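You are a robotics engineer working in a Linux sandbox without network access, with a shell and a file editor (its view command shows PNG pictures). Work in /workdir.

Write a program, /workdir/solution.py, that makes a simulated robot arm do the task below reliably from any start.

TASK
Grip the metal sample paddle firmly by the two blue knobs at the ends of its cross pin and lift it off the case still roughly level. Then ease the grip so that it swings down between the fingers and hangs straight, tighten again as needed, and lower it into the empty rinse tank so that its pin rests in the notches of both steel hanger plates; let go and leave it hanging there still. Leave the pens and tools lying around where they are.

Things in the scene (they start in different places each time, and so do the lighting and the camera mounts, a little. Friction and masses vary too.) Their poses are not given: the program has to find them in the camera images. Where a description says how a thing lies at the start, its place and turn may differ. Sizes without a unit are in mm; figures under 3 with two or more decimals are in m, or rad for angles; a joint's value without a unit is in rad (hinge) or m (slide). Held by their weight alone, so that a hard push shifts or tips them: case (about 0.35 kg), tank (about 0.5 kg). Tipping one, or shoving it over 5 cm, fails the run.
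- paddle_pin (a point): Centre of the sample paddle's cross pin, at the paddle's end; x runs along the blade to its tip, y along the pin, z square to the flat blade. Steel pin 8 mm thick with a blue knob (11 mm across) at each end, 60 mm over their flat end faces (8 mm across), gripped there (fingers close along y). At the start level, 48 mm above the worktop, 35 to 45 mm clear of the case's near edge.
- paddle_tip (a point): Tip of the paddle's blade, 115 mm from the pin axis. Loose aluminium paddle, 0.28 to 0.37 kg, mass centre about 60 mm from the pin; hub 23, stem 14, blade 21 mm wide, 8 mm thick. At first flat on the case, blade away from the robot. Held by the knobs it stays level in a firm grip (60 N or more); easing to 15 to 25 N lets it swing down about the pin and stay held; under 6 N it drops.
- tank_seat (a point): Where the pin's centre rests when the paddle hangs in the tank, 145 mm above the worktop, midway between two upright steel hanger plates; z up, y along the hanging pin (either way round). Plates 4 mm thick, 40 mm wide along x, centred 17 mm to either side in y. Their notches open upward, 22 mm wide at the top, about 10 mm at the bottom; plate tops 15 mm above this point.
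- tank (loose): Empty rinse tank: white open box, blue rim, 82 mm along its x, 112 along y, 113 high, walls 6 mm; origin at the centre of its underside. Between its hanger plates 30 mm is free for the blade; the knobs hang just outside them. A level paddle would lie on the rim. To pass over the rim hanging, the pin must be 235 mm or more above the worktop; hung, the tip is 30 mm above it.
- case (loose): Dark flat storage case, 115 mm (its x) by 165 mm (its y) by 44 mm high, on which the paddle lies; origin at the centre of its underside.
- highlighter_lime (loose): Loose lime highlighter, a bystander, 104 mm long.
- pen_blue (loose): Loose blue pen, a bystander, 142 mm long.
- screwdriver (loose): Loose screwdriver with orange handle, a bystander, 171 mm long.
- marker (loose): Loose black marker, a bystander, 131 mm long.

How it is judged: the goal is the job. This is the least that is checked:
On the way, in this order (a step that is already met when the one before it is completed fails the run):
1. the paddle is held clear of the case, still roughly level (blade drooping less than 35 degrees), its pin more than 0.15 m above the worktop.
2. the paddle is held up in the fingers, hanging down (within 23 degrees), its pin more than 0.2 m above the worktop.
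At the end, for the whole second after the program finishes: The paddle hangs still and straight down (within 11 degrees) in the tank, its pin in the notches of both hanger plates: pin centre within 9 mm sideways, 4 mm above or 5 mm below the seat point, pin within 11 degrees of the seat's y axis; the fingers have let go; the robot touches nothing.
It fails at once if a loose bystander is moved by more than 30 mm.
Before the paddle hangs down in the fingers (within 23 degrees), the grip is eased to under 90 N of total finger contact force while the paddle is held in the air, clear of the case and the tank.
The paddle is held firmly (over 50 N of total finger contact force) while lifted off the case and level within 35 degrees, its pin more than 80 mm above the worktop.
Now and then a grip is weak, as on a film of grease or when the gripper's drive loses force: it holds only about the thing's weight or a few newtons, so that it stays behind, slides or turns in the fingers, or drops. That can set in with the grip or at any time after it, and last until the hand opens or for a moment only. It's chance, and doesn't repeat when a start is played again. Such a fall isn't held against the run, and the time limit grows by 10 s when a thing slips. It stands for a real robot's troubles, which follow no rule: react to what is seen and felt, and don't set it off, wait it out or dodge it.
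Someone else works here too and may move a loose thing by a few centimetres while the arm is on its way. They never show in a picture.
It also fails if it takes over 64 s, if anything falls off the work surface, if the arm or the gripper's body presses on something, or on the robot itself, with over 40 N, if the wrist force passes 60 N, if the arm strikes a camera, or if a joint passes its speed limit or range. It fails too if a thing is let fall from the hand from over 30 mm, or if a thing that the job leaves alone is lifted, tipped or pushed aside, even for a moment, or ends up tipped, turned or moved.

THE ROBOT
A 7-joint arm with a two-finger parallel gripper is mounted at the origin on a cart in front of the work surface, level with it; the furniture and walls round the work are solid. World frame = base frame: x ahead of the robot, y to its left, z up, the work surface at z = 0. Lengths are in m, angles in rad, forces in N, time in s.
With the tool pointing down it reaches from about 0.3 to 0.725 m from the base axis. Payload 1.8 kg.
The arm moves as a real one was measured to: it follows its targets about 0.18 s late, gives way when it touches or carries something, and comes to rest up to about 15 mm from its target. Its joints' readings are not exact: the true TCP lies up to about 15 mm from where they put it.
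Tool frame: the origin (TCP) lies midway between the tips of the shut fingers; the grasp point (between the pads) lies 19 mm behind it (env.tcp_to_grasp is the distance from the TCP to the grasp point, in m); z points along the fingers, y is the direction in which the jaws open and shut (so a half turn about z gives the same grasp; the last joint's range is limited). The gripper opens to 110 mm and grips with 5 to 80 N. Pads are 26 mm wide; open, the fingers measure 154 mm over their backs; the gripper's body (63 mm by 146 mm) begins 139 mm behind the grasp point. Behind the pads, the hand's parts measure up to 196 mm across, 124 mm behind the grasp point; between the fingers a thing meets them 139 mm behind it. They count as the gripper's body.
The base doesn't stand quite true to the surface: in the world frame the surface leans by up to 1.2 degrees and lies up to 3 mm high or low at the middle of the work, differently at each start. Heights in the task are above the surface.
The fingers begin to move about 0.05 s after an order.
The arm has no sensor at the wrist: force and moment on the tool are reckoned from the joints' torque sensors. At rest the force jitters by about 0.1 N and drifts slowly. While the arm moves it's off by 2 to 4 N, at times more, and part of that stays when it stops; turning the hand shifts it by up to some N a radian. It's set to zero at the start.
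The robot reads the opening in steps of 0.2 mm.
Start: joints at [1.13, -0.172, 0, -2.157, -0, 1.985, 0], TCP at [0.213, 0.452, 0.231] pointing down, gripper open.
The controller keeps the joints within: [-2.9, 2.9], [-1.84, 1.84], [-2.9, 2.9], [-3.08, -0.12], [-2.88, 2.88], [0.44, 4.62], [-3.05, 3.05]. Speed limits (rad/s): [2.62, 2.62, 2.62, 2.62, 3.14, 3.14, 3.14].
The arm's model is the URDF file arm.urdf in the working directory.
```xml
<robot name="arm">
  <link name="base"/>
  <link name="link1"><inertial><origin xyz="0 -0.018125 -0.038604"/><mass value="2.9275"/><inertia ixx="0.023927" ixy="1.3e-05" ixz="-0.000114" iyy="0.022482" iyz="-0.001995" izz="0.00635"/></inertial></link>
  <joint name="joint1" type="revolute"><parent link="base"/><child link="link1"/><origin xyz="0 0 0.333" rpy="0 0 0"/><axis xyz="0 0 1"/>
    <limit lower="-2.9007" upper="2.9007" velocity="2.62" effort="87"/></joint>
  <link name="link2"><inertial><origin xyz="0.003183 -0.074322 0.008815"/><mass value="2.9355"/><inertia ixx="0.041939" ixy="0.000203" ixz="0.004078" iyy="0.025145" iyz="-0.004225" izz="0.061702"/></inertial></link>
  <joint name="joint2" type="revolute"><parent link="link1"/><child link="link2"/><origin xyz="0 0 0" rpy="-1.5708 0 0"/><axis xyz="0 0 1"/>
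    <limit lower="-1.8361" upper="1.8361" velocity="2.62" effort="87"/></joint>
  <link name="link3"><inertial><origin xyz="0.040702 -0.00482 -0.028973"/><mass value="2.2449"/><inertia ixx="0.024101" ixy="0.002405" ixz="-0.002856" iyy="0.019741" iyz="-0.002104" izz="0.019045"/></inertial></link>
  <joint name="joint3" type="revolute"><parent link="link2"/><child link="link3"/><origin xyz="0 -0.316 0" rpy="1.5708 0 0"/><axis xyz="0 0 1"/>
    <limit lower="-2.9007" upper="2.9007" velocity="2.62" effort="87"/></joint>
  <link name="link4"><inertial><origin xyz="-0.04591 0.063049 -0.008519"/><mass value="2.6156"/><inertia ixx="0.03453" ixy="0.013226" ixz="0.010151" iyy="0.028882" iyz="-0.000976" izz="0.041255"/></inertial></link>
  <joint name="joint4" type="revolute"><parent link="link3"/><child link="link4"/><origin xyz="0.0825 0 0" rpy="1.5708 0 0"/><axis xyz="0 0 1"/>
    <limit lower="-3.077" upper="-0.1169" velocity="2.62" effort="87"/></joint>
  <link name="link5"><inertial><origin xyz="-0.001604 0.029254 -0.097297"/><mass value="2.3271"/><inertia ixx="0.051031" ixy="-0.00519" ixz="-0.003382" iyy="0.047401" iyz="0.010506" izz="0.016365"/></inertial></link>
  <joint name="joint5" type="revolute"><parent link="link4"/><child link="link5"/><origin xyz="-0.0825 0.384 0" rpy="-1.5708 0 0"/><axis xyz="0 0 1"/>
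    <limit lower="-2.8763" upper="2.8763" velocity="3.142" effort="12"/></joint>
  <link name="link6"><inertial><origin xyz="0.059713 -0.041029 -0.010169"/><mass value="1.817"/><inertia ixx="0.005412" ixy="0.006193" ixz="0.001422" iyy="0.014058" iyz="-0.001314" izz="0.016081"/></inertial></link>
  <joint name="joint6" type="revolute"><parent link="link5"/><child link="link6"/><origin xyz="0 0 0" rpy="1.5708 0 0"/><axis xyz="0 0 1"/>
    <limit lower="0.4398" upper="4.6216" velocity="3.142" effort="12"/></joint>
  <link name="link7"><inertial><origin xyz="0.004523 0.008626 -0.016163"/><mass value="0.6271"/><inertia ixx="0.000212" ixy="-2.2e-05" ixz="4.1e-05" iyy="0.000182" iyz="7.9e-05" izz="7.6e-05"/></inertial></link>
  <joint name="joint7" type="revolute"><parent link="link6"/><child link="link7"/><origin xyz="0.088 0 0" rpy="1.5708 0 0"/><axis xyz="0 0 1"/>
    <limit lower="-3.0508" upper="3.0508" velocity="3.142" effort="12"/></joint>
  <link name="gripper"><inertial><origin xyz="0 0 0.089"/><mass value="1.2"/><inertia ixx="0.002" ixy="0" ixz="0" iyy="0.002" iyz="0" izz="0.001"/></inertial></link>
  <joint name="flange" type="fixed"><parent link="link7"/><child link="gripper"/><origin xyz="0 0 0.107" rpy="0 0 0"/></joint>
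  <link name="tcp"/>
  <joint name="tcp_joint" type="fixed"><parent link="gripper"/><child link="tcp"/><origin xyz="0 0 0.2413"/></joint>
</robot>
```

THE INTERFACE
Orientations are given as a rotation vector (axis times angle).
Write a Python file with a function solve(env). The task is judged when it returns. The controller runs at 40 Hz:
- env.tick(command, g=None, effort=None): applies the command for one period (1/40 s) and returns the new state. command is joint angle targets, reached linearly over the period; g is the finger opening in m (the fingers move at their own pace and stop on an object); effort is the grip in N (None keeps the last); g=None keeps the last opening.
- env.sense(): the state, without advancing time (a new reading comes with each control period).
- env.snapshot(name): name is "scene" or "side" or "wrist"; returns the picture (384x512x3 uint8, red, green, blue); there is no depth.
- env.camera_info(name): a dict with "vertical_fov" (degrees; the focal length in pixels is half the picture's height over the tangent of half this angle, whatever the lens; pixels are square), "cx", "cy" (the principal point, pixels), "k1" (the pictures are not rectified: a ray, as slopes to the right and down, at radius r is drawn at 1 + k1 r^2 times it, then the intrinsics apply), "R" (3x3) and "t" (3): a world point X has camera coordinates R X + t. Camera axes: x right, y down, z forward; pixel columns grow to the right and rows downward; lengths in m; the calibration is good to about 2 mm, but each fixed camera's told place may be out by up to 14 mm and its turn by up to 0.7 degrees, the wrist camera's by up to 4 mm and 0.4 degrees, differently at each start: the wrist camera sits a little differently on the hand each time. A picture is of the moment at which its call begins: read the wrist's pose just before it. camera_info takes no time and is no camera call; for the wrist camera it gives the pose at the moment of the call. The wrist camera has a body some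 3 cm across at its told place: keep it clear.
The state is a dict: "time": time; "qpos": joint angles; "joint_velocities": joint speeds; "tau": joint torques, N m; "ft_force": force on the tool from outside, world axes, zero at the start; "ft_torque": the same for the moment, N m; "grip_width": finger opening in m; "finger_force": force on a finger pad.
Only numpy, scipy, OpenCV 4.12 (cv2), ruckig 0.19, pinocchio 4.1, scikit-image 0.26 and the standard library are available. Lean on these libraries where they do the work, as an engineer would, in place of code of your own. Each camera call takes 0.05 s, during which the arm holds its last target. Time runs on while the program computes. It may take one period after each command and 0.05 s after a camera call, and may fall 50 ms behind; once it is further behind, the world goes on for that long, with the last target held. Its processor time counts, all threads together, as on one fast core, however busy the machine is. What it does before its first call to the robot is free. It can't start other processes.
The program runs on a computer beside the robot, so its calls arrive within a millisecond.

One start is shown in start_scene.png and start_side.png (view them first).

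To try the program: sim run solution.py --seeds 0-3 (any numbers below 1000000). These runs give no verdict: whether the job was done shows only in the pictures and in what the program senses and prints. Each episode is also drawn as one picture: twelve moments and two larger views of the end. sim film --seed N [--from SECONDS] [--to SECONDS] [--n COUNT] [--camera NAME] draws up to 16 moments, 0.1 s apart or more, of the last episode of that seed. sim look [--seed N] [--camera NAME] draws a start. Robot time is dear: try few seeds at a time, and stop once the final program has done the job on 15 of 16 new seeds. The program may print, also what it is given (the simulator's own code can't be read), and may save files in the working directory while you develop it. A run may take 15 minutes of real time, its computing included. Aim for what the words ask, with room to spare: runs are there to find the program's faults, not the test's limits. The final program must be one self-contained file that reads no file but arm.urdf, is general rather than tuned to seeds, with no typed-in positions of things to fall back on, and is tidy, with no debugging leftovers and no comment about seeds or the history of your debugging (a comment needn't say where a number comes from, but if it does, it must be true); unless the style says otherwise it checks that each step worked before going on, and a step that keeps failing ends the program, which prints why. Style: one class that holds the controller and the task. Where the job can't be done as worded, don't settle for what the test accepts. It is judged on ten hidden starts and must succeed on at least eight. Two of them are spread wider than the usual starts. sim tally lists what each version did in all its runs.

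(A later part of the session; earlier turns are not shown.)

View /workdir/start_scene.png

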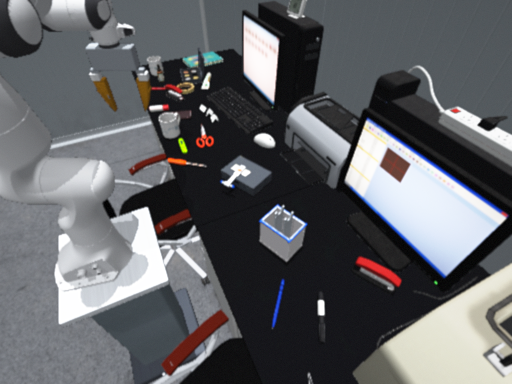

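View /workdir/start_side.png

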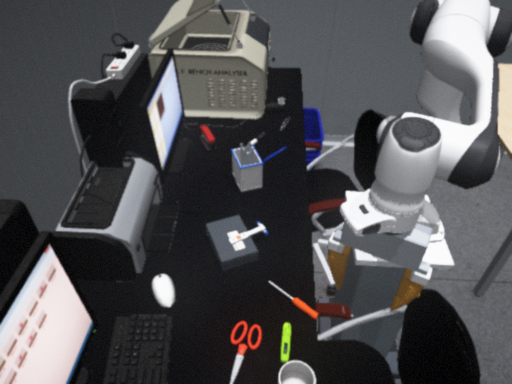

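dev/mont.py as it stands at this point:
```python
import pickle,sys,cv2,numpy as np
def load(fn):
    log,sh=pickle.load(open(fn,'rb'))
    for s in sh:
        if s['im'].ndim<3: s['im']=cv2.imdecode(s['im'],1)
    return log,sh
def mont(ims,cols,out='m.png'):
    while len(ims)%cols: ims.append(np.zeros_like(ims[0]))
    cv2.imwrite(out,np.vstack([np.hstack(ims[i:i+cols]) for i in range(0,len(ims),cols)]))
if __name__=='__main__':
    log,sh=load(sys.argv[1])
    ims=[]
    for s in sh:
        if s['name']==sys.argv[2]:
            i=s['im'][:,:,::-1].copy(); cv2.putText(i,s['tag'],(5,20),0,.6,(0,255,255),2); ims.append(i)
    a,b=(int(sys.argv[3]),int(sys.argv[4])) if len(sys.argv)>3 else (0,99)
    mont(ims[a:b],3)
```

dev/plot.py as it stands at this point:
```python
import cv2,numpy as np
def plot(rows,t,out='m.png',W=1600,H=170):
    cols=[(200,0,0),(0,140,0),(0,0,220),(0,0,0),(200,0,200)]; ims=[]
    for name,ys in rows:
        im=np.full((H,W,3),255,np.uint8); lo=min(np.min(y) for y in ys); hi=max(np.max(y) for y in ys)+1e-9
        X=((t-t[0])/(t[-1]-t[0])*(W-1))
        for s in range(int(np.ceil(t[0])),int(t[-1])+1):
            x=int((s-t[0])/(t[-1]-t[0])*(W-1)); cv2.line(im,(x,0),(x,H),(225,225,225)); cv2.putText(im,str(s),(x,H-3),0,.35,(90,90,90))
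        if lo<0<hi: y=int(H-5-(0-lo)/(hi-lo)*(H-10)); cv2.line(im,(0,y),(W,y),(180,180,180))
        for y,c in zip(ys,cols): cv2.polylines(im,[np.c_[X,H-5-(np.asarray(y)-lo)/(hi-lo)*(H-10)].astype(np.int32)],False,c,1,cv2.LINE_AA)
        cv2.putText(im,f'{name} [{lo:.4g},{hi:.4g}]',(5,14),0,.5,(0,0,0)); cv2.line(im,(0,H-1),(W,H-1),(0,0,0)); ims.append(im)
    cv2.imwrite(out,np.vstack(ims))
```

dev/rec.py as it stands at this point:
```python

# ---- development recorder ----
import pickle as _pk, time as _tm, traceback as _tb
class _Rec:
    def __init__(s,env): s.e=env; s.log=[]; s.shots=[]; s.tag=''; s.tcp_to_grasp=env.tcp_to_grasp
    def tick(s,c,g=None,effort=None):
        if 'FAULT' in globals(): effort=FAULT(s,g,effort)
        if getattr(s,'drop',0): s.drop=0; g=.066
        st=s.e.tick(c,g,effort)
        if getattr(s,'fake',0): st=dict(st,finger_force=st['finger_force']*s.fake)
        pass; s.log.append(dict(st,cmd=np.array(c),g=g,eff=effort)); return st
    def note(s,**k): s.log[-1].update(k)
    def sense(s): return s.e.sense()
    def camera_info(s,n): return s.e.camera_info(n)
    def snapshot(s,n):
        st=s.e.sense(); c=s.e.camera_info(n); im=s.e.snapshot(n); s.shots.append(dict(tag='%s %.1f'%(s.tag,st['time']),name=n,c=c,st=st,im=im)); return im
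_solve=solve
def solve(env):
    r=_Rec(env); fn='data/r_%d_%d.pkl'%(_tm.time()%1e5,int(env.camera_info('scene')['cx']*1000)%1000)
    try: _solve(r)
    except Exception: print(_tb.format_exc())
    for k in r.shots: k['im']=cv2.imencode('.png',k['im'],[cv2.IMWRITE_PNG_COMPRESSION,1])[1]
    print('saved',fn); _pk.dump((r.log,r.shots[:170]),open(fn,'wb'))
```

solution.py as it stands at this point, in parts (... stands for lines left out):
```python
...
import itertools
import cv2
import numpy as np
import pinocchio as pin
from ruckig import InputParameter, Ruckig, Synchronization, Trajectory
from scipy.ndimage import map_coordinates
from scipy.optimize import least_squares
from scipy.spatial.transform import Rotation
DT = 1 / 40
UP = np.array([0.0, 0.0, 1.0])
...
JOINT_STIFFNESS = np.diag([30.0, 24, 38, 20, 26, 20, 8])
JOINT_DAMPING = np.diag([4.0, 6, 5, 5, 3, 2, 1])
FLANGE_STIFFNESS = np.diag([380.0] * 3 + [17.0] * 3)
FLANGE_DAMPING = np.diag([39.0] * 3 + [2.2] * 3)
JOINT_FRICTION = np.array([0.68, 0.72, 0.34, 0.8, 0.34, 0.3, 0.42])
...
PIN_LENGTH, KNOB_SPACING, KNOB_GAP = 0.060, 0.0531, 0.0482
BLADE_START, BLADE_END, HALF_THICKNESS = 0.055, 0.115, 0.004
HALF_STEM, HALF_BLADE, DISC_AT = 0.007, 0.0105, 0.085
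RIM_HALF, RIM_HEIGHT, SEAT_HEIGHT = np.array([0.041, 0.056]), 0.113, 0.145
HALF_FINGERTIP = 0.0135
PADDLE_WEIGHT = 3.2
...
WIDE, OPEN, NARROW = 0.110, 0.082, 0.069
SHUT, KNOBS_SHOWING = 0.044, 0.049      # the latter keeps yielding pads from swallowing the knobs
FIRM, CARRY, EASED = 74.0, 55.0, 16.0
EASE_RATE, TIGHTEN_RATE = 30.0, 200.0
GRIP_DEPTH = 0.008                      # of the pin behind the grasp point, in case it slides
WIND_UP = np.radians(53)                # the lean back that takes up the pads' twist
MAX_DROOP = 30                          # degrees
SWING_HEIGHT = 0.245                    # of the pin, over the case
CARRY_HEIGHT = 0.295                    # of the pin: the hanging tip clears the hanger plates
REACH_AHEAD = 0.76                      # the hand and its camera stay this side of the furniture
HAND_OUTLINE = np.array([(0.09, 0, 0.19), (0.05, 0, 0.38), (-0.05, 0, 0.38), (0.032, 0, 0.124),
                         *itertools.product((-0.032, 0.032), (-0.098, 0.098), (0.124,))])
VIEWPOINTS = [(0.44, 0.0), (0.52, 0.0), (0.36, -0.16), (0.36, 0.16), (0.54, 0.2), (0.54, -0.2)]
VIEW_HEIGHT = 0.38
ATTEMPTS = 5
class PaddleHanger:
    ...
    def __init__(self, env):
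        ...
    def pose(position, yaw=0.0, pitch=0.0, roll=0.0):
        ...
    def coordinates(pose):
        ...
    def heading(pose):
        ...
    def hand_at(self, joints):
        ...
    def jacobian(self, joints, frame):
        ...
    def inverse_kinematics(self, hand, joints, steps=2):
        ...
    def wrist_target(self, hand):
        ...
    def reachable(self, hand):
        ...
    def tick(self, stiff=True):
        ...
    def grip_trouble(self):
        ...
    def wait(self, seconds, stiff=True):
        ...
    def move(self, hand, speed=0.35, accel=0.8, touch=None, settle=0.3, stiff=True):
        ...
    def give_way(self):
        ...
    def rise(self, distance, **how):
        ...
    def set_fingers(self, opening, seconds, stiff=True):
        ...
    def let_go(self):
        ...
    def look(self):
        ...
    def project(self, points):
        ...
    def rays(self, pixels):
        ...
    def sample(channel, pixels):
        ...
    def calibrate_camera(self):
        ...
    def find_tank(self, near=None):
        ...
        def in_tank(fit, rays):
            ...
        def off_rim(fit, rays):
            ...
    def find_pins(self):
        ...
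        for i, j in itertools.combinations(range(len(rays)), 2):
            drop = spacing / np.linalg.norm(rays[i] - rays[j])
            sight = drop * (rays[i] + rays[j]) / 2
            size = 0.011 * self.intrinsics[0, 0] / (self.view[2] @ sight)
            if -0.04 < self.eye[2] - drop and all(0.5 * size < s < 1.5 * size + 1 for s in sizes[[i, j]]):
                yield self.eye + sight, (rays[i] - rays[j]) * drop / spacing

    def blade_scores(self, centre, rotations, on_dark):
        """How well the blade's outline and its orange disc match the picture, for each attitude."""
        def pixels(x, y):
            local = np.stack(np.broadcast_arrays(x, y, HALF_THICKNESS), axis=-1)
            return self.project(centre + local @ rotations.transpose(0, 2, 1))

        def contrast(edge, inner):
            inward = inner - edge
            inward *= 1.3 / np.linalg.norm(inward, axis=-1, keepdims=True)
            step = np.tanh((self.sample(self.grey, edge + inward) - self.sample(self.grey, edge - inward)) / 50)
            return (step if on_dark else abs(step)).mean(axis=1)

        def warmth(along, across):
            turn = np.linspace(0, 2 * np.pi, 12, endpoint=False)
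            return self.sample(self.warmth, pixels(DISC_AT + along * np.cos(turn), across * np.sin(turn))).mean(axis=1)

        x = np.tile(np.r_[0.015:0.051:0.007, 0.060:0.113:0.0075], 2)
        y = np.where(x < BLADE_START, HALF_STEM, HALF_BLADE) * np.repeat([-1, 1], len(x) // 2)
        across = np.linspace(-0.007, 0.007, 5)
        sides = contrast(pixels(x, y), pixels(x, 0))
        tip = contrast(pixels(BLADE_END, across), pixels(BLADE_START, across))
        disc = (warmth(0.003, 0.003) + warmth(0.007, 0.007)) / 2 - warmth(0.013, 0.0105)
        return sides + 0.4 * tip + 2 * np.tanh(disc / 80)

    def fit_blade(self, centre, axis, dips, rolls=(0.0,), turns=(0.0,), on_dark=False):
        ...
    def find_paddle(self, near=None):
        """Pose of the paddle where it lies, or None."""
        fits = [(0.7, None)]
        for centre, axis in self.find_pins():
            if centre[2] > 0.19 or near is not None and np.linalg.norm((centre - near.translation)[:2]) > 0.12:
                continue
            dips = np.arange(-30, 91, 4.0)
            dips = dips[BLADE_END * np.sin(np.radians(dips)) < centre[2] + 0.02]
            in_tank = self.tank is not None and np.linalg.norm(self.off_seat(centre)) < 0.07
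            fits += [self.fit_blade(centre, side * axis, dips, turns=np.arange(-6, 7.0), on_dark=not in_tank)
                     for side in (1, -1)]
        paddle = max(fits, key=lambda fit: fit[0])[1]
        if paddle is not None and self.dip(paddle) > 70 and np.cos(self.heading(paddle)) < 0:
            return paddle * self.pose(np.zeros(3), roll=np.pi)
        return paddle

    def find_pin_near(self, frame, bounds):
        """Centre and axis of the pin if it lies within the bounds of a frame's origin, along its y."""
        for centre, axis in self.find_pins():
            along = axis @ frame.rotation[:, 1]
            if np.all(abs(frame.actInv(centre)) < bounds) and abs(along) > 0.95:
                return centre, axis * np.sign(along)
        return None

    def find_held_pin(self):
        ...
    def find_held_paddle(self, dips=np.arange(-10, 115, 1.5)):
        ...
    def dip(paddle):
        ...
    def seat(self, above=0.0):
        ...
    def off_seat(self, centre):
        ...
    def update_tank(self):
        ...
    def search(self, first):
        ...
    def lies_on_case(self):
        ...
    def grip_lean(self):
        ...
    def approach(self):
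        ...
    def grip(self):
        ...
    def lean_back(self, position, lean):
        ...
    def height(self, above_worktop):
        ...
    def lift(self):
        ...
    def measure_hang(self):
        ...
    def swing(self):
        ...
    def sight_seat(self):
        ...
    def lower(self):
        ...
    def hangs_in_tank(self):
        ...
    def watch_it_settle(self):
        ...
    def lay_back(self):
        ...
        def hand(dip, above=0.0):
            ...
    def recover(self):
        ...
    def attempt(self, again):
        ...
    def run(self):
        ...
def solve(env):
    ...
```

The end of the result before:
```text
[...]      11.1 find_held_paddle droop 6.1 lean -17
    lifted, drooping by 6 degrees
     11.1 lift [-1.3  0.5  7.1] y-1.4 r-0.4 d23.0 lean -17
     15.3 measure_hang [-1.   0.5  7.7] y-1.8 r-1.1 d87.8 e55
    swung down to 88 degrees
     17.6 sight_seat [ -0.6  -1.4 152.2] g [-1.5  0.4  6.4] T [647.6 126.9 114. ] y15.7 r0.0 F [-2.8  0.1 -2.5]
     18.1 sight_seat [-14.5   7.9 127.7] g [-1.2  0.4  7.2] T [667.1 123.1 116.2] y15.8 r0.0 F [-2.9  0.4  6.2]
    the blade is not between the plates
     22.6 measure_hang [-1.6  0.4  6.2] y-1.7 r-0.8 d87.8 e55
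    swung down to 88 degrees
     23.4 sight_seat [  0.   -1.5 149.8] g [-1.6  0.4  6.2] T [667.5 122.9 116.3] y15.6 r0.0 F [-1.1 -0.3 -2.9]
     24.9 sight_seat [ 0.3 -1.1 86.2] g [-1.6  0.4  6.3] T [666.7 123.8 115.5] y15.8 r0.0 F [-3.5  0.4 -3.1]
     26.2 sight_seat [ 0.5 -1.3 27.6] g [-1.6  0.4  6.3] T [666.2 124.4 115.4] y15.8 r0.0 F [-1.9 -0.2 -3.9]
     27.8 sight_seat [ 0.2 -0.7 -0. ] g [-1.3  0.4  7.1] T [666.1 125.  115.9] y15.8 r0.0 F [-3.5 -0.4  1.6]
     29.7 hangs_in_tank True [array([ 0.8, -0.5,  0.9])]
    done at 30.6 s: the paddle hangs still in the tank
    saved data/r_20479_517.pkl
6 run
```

```bash
cd /workdir; sed -i "s/int(env.camera_info('scene')\['cx'\]\*1000)%1000/int(env.camera_info('scene')['t'][0]*1e7)%10000/" dev/rec.py; python3 - <<'E'
import sys;sys.path.insert(0,'dev')
from mont import *
from plot import plot
log,sh=load('data/r_20444_517.pkl');print(log[-1]['time'])
A=lambda k:np.array([l[k] for l in log])
plot([('w',[A('grip_width').clip(0,.062),A('g').clip(0,.062)]),('ff',[A('finger_force'),A('eff')]),('F',list(A('ft_force').T)),('M',list(A('ft_torque').T))],A('time'),'m.png',H=200)
E
sim film --seed 12 --from 3.0 --to 5.1 --n 4 --camera wrist | tee /tmp/o; cp $(sed 's/picture: //' /tmp/o) m2.png
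```

View /workdir/m.png

View /workdir/m2.png

```text
58.825
picture: /workdir/pics/part_7_12.png
```

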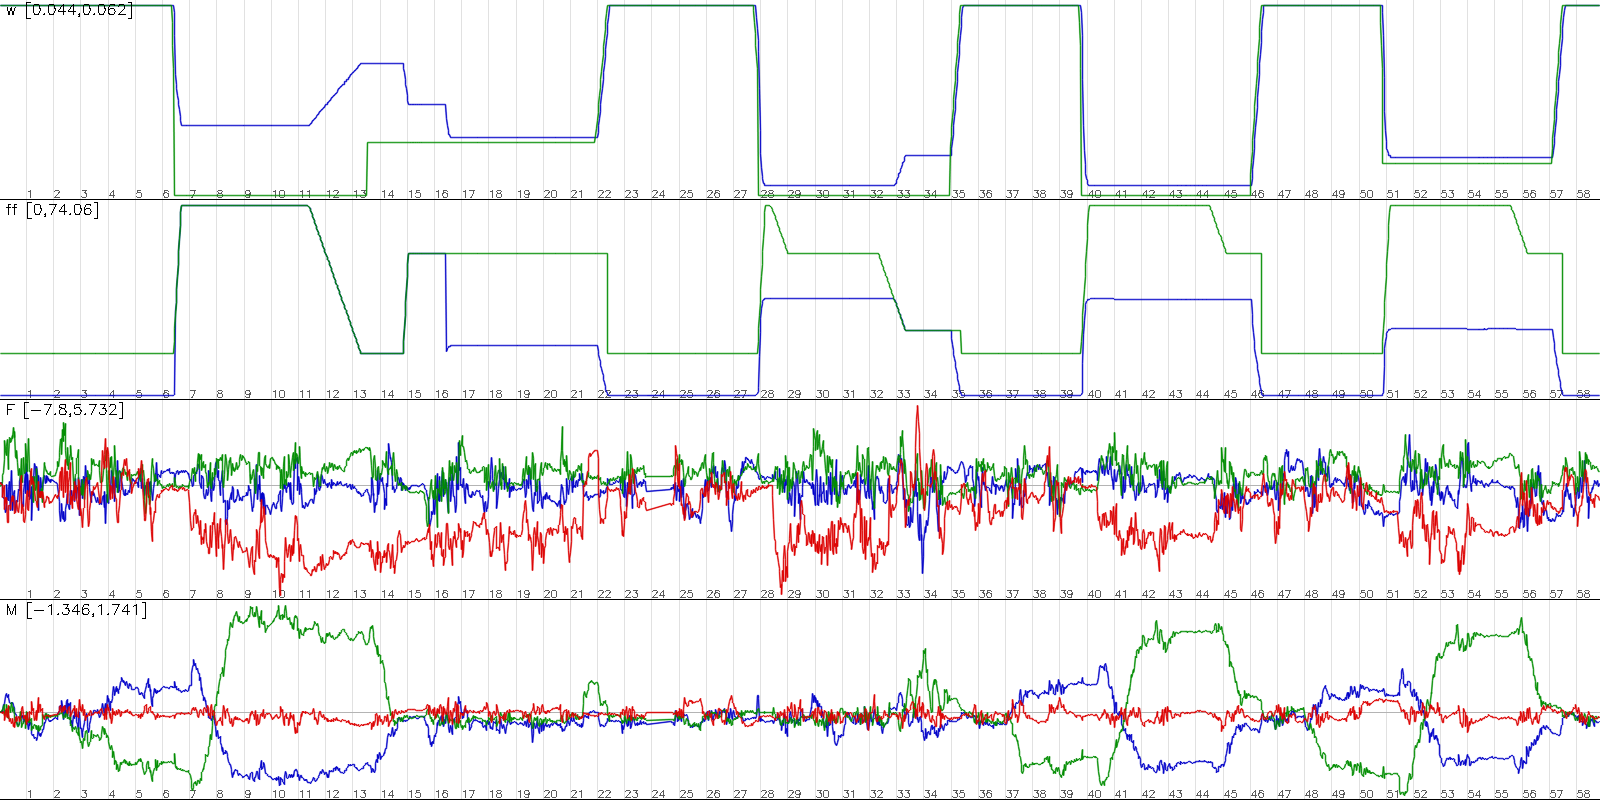

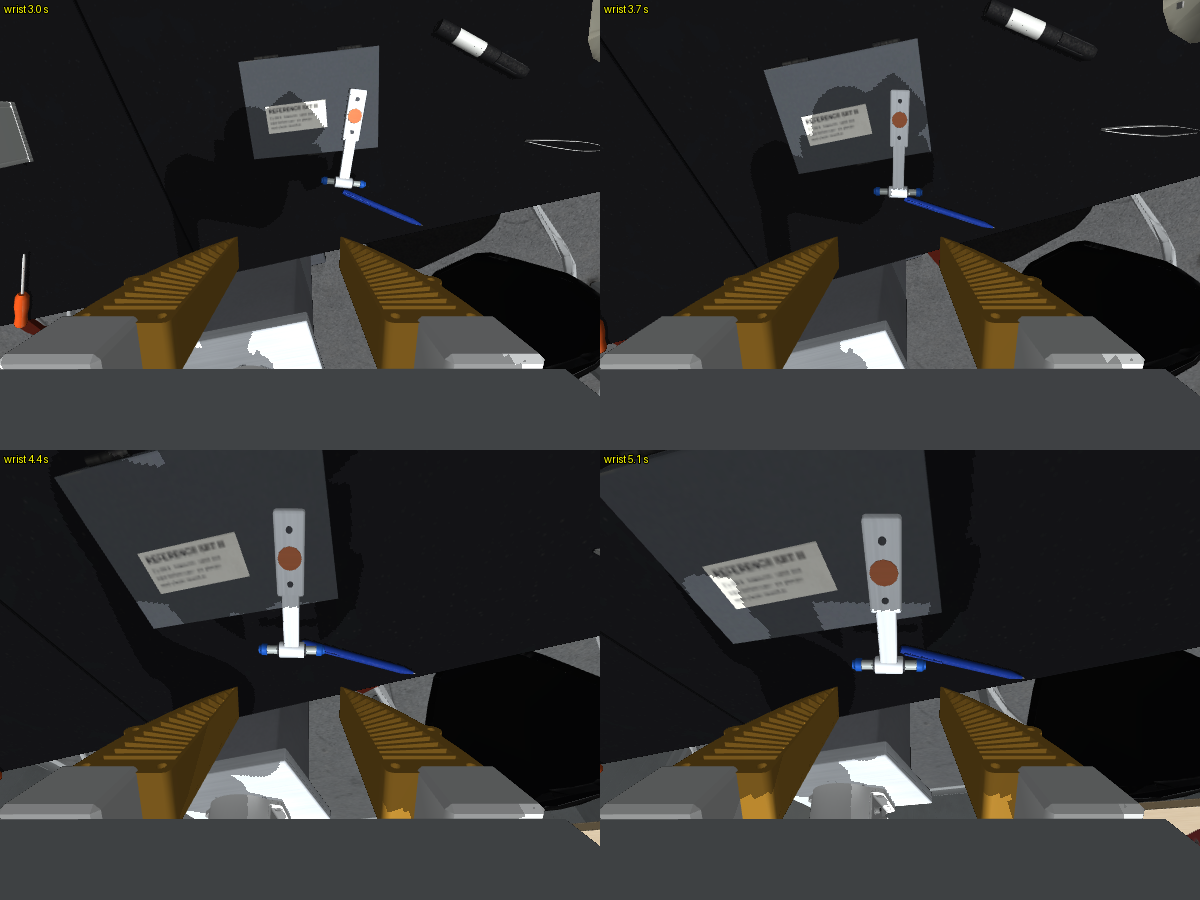

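```bash
cd /workdir; cat > dev/hue.py <<'E'
import sys,glob;sys.path.insert(0,'dev')
from mont import *
np.set_printoptions(precision=2,suppress=True,linewidth=200)
for f in sorted(glob.glob('data/r_*.pkl'))+['data/p1.pkl']:
    log,sh=load(f);sh=[s for s in sh if s['name']=='wrist' and s['st']['grip_width']>.07][:6];K=[];P=[];R=[]
    for s in sh:
        im=s['im'].astype(np.float32);r,g,b=np.moveaxis(im,2,0);m=(b-r>np.maximum(35,.3*b)).astype(np.uint8);h=(g-r)/(b-r+1e-3)
        n,l,st,ce=cv2.connectedComponentsWithStats(m)
        for i in range(1,n):
            v,u=np.nonzero(l==i)
            if len(u)<15: continue
            (w1,w2)=sorted(cv2.minAreaRect(np.c_[u,v].astype(np.float32))[1])
            if w2<18 and w1>.5*w2: K+=list(h[v,u])
            elif w2>35 and 2<w1<.2*w2 and len(u)>.5*w1*w2: P+=list(h[v,u])
            elif w1>40 and len(u)<.4*w1*w2: R+=list(h[v,u])
    print(f[5:],*[(nm,np.percentile(x,[2,15,50,85,98])) if x else '' for nm,x in (('knob',K),('pen',P),('rim',R))])
E
python3 dev/hue.py
```

```text
r_19819_517.pkl ('knob', array([0.27, 0.35, 0.38, 0.4 , 0.5 ])) ('pen', array([0.15, 0.22, 0.24, 0.27, 0.32])) ('rim', array([0.24, 0.33, 0.41, 0.54, 0.73]))
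r_19883_517.pkl ('knob', array([0.22, 0.27, 0.32, 0.35, 0.5 ])) ('pen', array([0.15, 0.21, 0.23, 0.25, 0.27])) ('rim', array([0.21, 0.28, 0.36, 0.52, 0.71]))
r_19947_517.pkl ('knob', array([0.29, 0.37, 0.4 , 0.49, 0.65])) ('pen', array([0.17, 0.23, 0.25, 0.27, 0.3 ])) ('rim', array([0.24, 0.34, 0.45, 0.64, 0.83]))
r_20194_517.pkl ('knob', array([0.29, 0.35, 0.38, 0.39, 0.51])) ('pen', array([0.15, 0.22, 0.24, 0.26, 0.28])) ('rim', array([0.24, 0.33, 0.41, 0.54, 0.73]))
r_20231_517.pkl ('knob', array([0.29, 0.37, 0.39, 0.41, 0.56])) ('pen', array([0.18, 0.23, 0.26, 0.67, 0.74])) ('rim', array([0.23, 0.34, 0.45, 0.66, 0.86]))
r_20277_517.pkl ('knob', array([0.25, 0.33, 0.36, 0.45, 0.6 ])) ('pen', array([0.16, 0.2 , 0.23, 0.25, 0.27])) ('rim', array([0.25, 0.32, 0.37, 0.44, 0.58]))
r_20444_517.pkl ('knob', array([0.21, 0.29, 0.34, 0.53, 0.77])) ('pen', array([0.15, 0.2 , 0.23, 0.26, 0.48])) ('rim', array([0.2 , 0.29, 0.33, 0.57, 0.79]))
r_20474_517.pkl ('knob', array([0.21, 0.27, 0.33, 0.47, 0.68])) ('pen', array([0.11, 0.2 , 0.24, 0.32, 0.38])) ('rim', array([0.21, 0.3 , 0.42, 0.72, 0.93]))
r_20479_517.pkl ('knob', array([0.23, 0.28, 0.32, 0.39, 0.46])) ('pen', array([0.17, 0.22, 0.25, 0.27, 0.29])) ('rim', array([0.21, 0.29, 0.39, 0.52, 0.71]))
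r_2187190.pkl ('knob', array([0.28, 0.33, 0.37, 0.4 , 0.7 ])) ('pen', array([0.09, 0.18, 0.21, 0.24, 0.27])) ('rim', array([0.25, 0.34, 0.4 , 0.69, 0.8 ]))
r_2190982.pkl ('knob', array([0.24, 0.32, 0.35, 0.49, 0.6 ])) ('pen', array([0.17, 0.21, 0.26, 0.36, 0.58])) ('rim', array([0.23, 0.3 , 0.36, 0.42, 0.59]))
r_2194203.pkl ('knob', array([0.25, 0.33, 0.36, 0.39, 0.58])) ('pen', array([0.19, 0.22, 0.24, 0.26, 0.29])) ('rim', array([0.22, 0.31, 0.49, 0.71, 0.87]))
r_2194206.pkl ('knob', array([0.29, 0.35, 0.38, 0.41, 0.79])) ('pen', array([0.17, 0.23, 0.27, 0.32, 0.36])) ('rim', array([0.27, 0.34, 0.38, 0.53, 0.76]))
r_2195164.pkl ('knob', array([0.26, 0.34, 0.36, 0.39, 0.52])) ('pen', array([0.19, 0.22, 0.24, 0.26, 0.29])) ('rim', array([0.22, 0.31, 0.47, 0.69, 0.81]))
r_2196064.pkl ('knob', array([0.25, 0.33, 0.36, 0.39, 0.54])) ('pen', array([0.19, 0.22, 0.24, 0.26, 0.29])) ('rim', array([0.22, 0.31, 0.47, 0.69, 0.81]))
r_2197199.pkl ('knob', array([0.26, 0.33, 0.36, 0.45, 0.54])) ('pen', array([0.19, 0.22, 0.24, 0.26, 0.28])) ('rim', array([0.24, 0.31, 0.35, 0.49, 0.72]))
r_2197200.pkl ('knob', array([0.24, 0.33, 0.37, 0.49, 0.76])) ('pen', array([0.18, 0.23, 0.28, 0.36, 0.42])) ('rim', array([0.22, 0.32, 0.4 , 0.72, 0.89]))
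p1.pkl ('knob', array([0.25, 0.34, 0.38, 0.6 , 0.87])) ('pen', array([0.18, 0.22, 0.24, 0.26, 0.28])) ('rim', array([0.27, 0.33, 0.37, 0.44, 0.57]))
```

```bash
cd /workdir; python3 - <<'E'
exec(open('dev/ed.py').read())
rep('''    def blade_scores(self, centre, rotations, on_dark):
        """How well the blade's outline and its orange disc match the picture, for each attitude."""''','''    def blade_scores(self, centres, rotations, on_dark):
        """How well the blade's outline and its orange disc match the picture, for each pose."""''')
rep("self.project(centre + local @","self.project(centres[..., None, :] + local @")
rep('''    def find_pin_near(''','''    def follow_blade(self, last):
        """The paddle's pose from its blade alone, close to the last one, for when something blue hides a knob."""
        steps = np.arange(-0.009, 0.0091, 0.001)
        centres = last.translation + np.array(list(itertools.product(steps, steps, [0.0])))
        scores = self.blade_scores(centres, last.rotation[None], on_dark=True)
        return pin.SE3(last.rotation, centres[np.argmax(scores)]) if scores.max() > 1.4 else None

    def find_pin_near(''')
rep('''        paddle = max(fits, key=lambda fit: fit[0])[1]
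        if paddle is not None and self.dip(paddle) > 70''','''        paddle = max(fits, key=lambda fit: fit[0])[1]
        if paddle is None:
            return None if near is None else self.follow_blade(near)
        if self.dip(paddle) > 70''')
save()
E
cat > dev/e5.py <<'E'
VERB=0
def solve(env):
    s=PaddleHanger(env); s.regripped=True; s.search([]); s.grip(); print('grip',_show(s.grasp),'%.0f N'%s.firm_force)
    if s.firm_force>60: return
    s.let_go(); s.opening=.12; s.wait(1.2); s.opening=OPEN
    lean=s.target[4]
    for depth,dx,g,eff in ((23,0,.044,74),(23,0,.036,60),(15,0,.036,60),(1,0,.044,74),(8,0,.036,60),(8,9,.040,60),(18,0,.030,74)):
        if s.state['time']>57: return
        s.wait(.1); s.look(); p=s.find_paddle(s.paddle); s.paddle=p
        s.move(s.pose(p.translation,s.heading(p),lean)*s.pose([-dx*1e-3,0,-depth*1e-3]),.1,settle=.25); s.look(); p=s.find_paddle(p); s.grasp=s.hand.actInv(p)
        s.set_fingers(.058,.2); s.opening=g; o=[]; top=0
        for e in np.linspace(15,eff,10):
            s.effort=s.wanted_effort=e; s.tick(); s.tick(); f=s.state['finger_force']; o.append('%.1f/%.0f'%(s.state['grip_width']*1e3,f))
            if f<top-6: s.opening=s.state['grip_width']+.002; break
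            top=max(top,f)
        print((depth,dx,g,eff),s.grasp.translation*1e3,*o); s.firm_force=0; s.holding=True
        down=s.pose(s.target[:3],*s.target[3:]); start=s.target[:3].copy()
        s.move(s.lean_back(start+.085*UP,lean-WIND_UP),.2,.7,settle=.1); o=[]
        for k in range(4): o.append(s.dip(s.find_held_paddle())); s.wait(.1)
        print('    droop',np.array(o),'w %.1f ff %.0f lean %.0f t %.1f'%(s.state['grip_width']*1e3,s.state['finger_force'],np.degrees(s.target[4]),s.state['time']))
        s.move(down,.2,.7,settle=.1); s.let_go()
E
cat solution.py dev/trace.py dev/e5.py dev/rec.py > dev/run.py; sim run dev/run.py --seeds 12-12 | grep -v "drawn\|peaks\|printed"; sim run dev/run.py --seeds 17-22 | grep -v "drawn\|peaks\|printed"
```

```text
seed 12: ran (8.47 s, 0.05 s of it while the program computed)
    grip [-2.   0.   6.2] y-1.8 r1.3 d-35.4 74 N
    saved data/r_20658_3495.pkl
1 run
seed 17: ran (8.1 s)
    grip [-1.1  0.5  7.2] y0.3 r-0.3 d-32.9 74 N
    saved data/r_20667_8696.pkl
seed 18: ran (8.0 s)
    grip [-1.4  0.2  6.4] y-1.4 r0.7 d-27.9 74 N
    saved data/r_20667_7037.pkl
seed 19: ran (8.12 s)
    grip [-1.9  0.3  4.7] y0.2 r-0.1 d-36.9 74 N
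    saved data/r_20667_7531.pkl
seed 20: ran (8.12 s)
    grip [-1.1  0.2  5.7] y-1.3 r1.0 d-34.7 74 N
    saved data/r_20667_9449.pkl
seed 21: ran (8.25 s, 0.05 s of it while the program computed)
    grip [-1.3  0.4  6.9] y-0.9 r0.6 d-33.9 74 N
    saved data/r_20676_1499.pkl
seed 22: ran (8.17 s, 0.05 s of it while the program computed)
    grip [-1.7  0.4  6. ] y-2.7 r1.7 d-35.4 74 N
    saved data/r_20676_439.pkl
6 run
```

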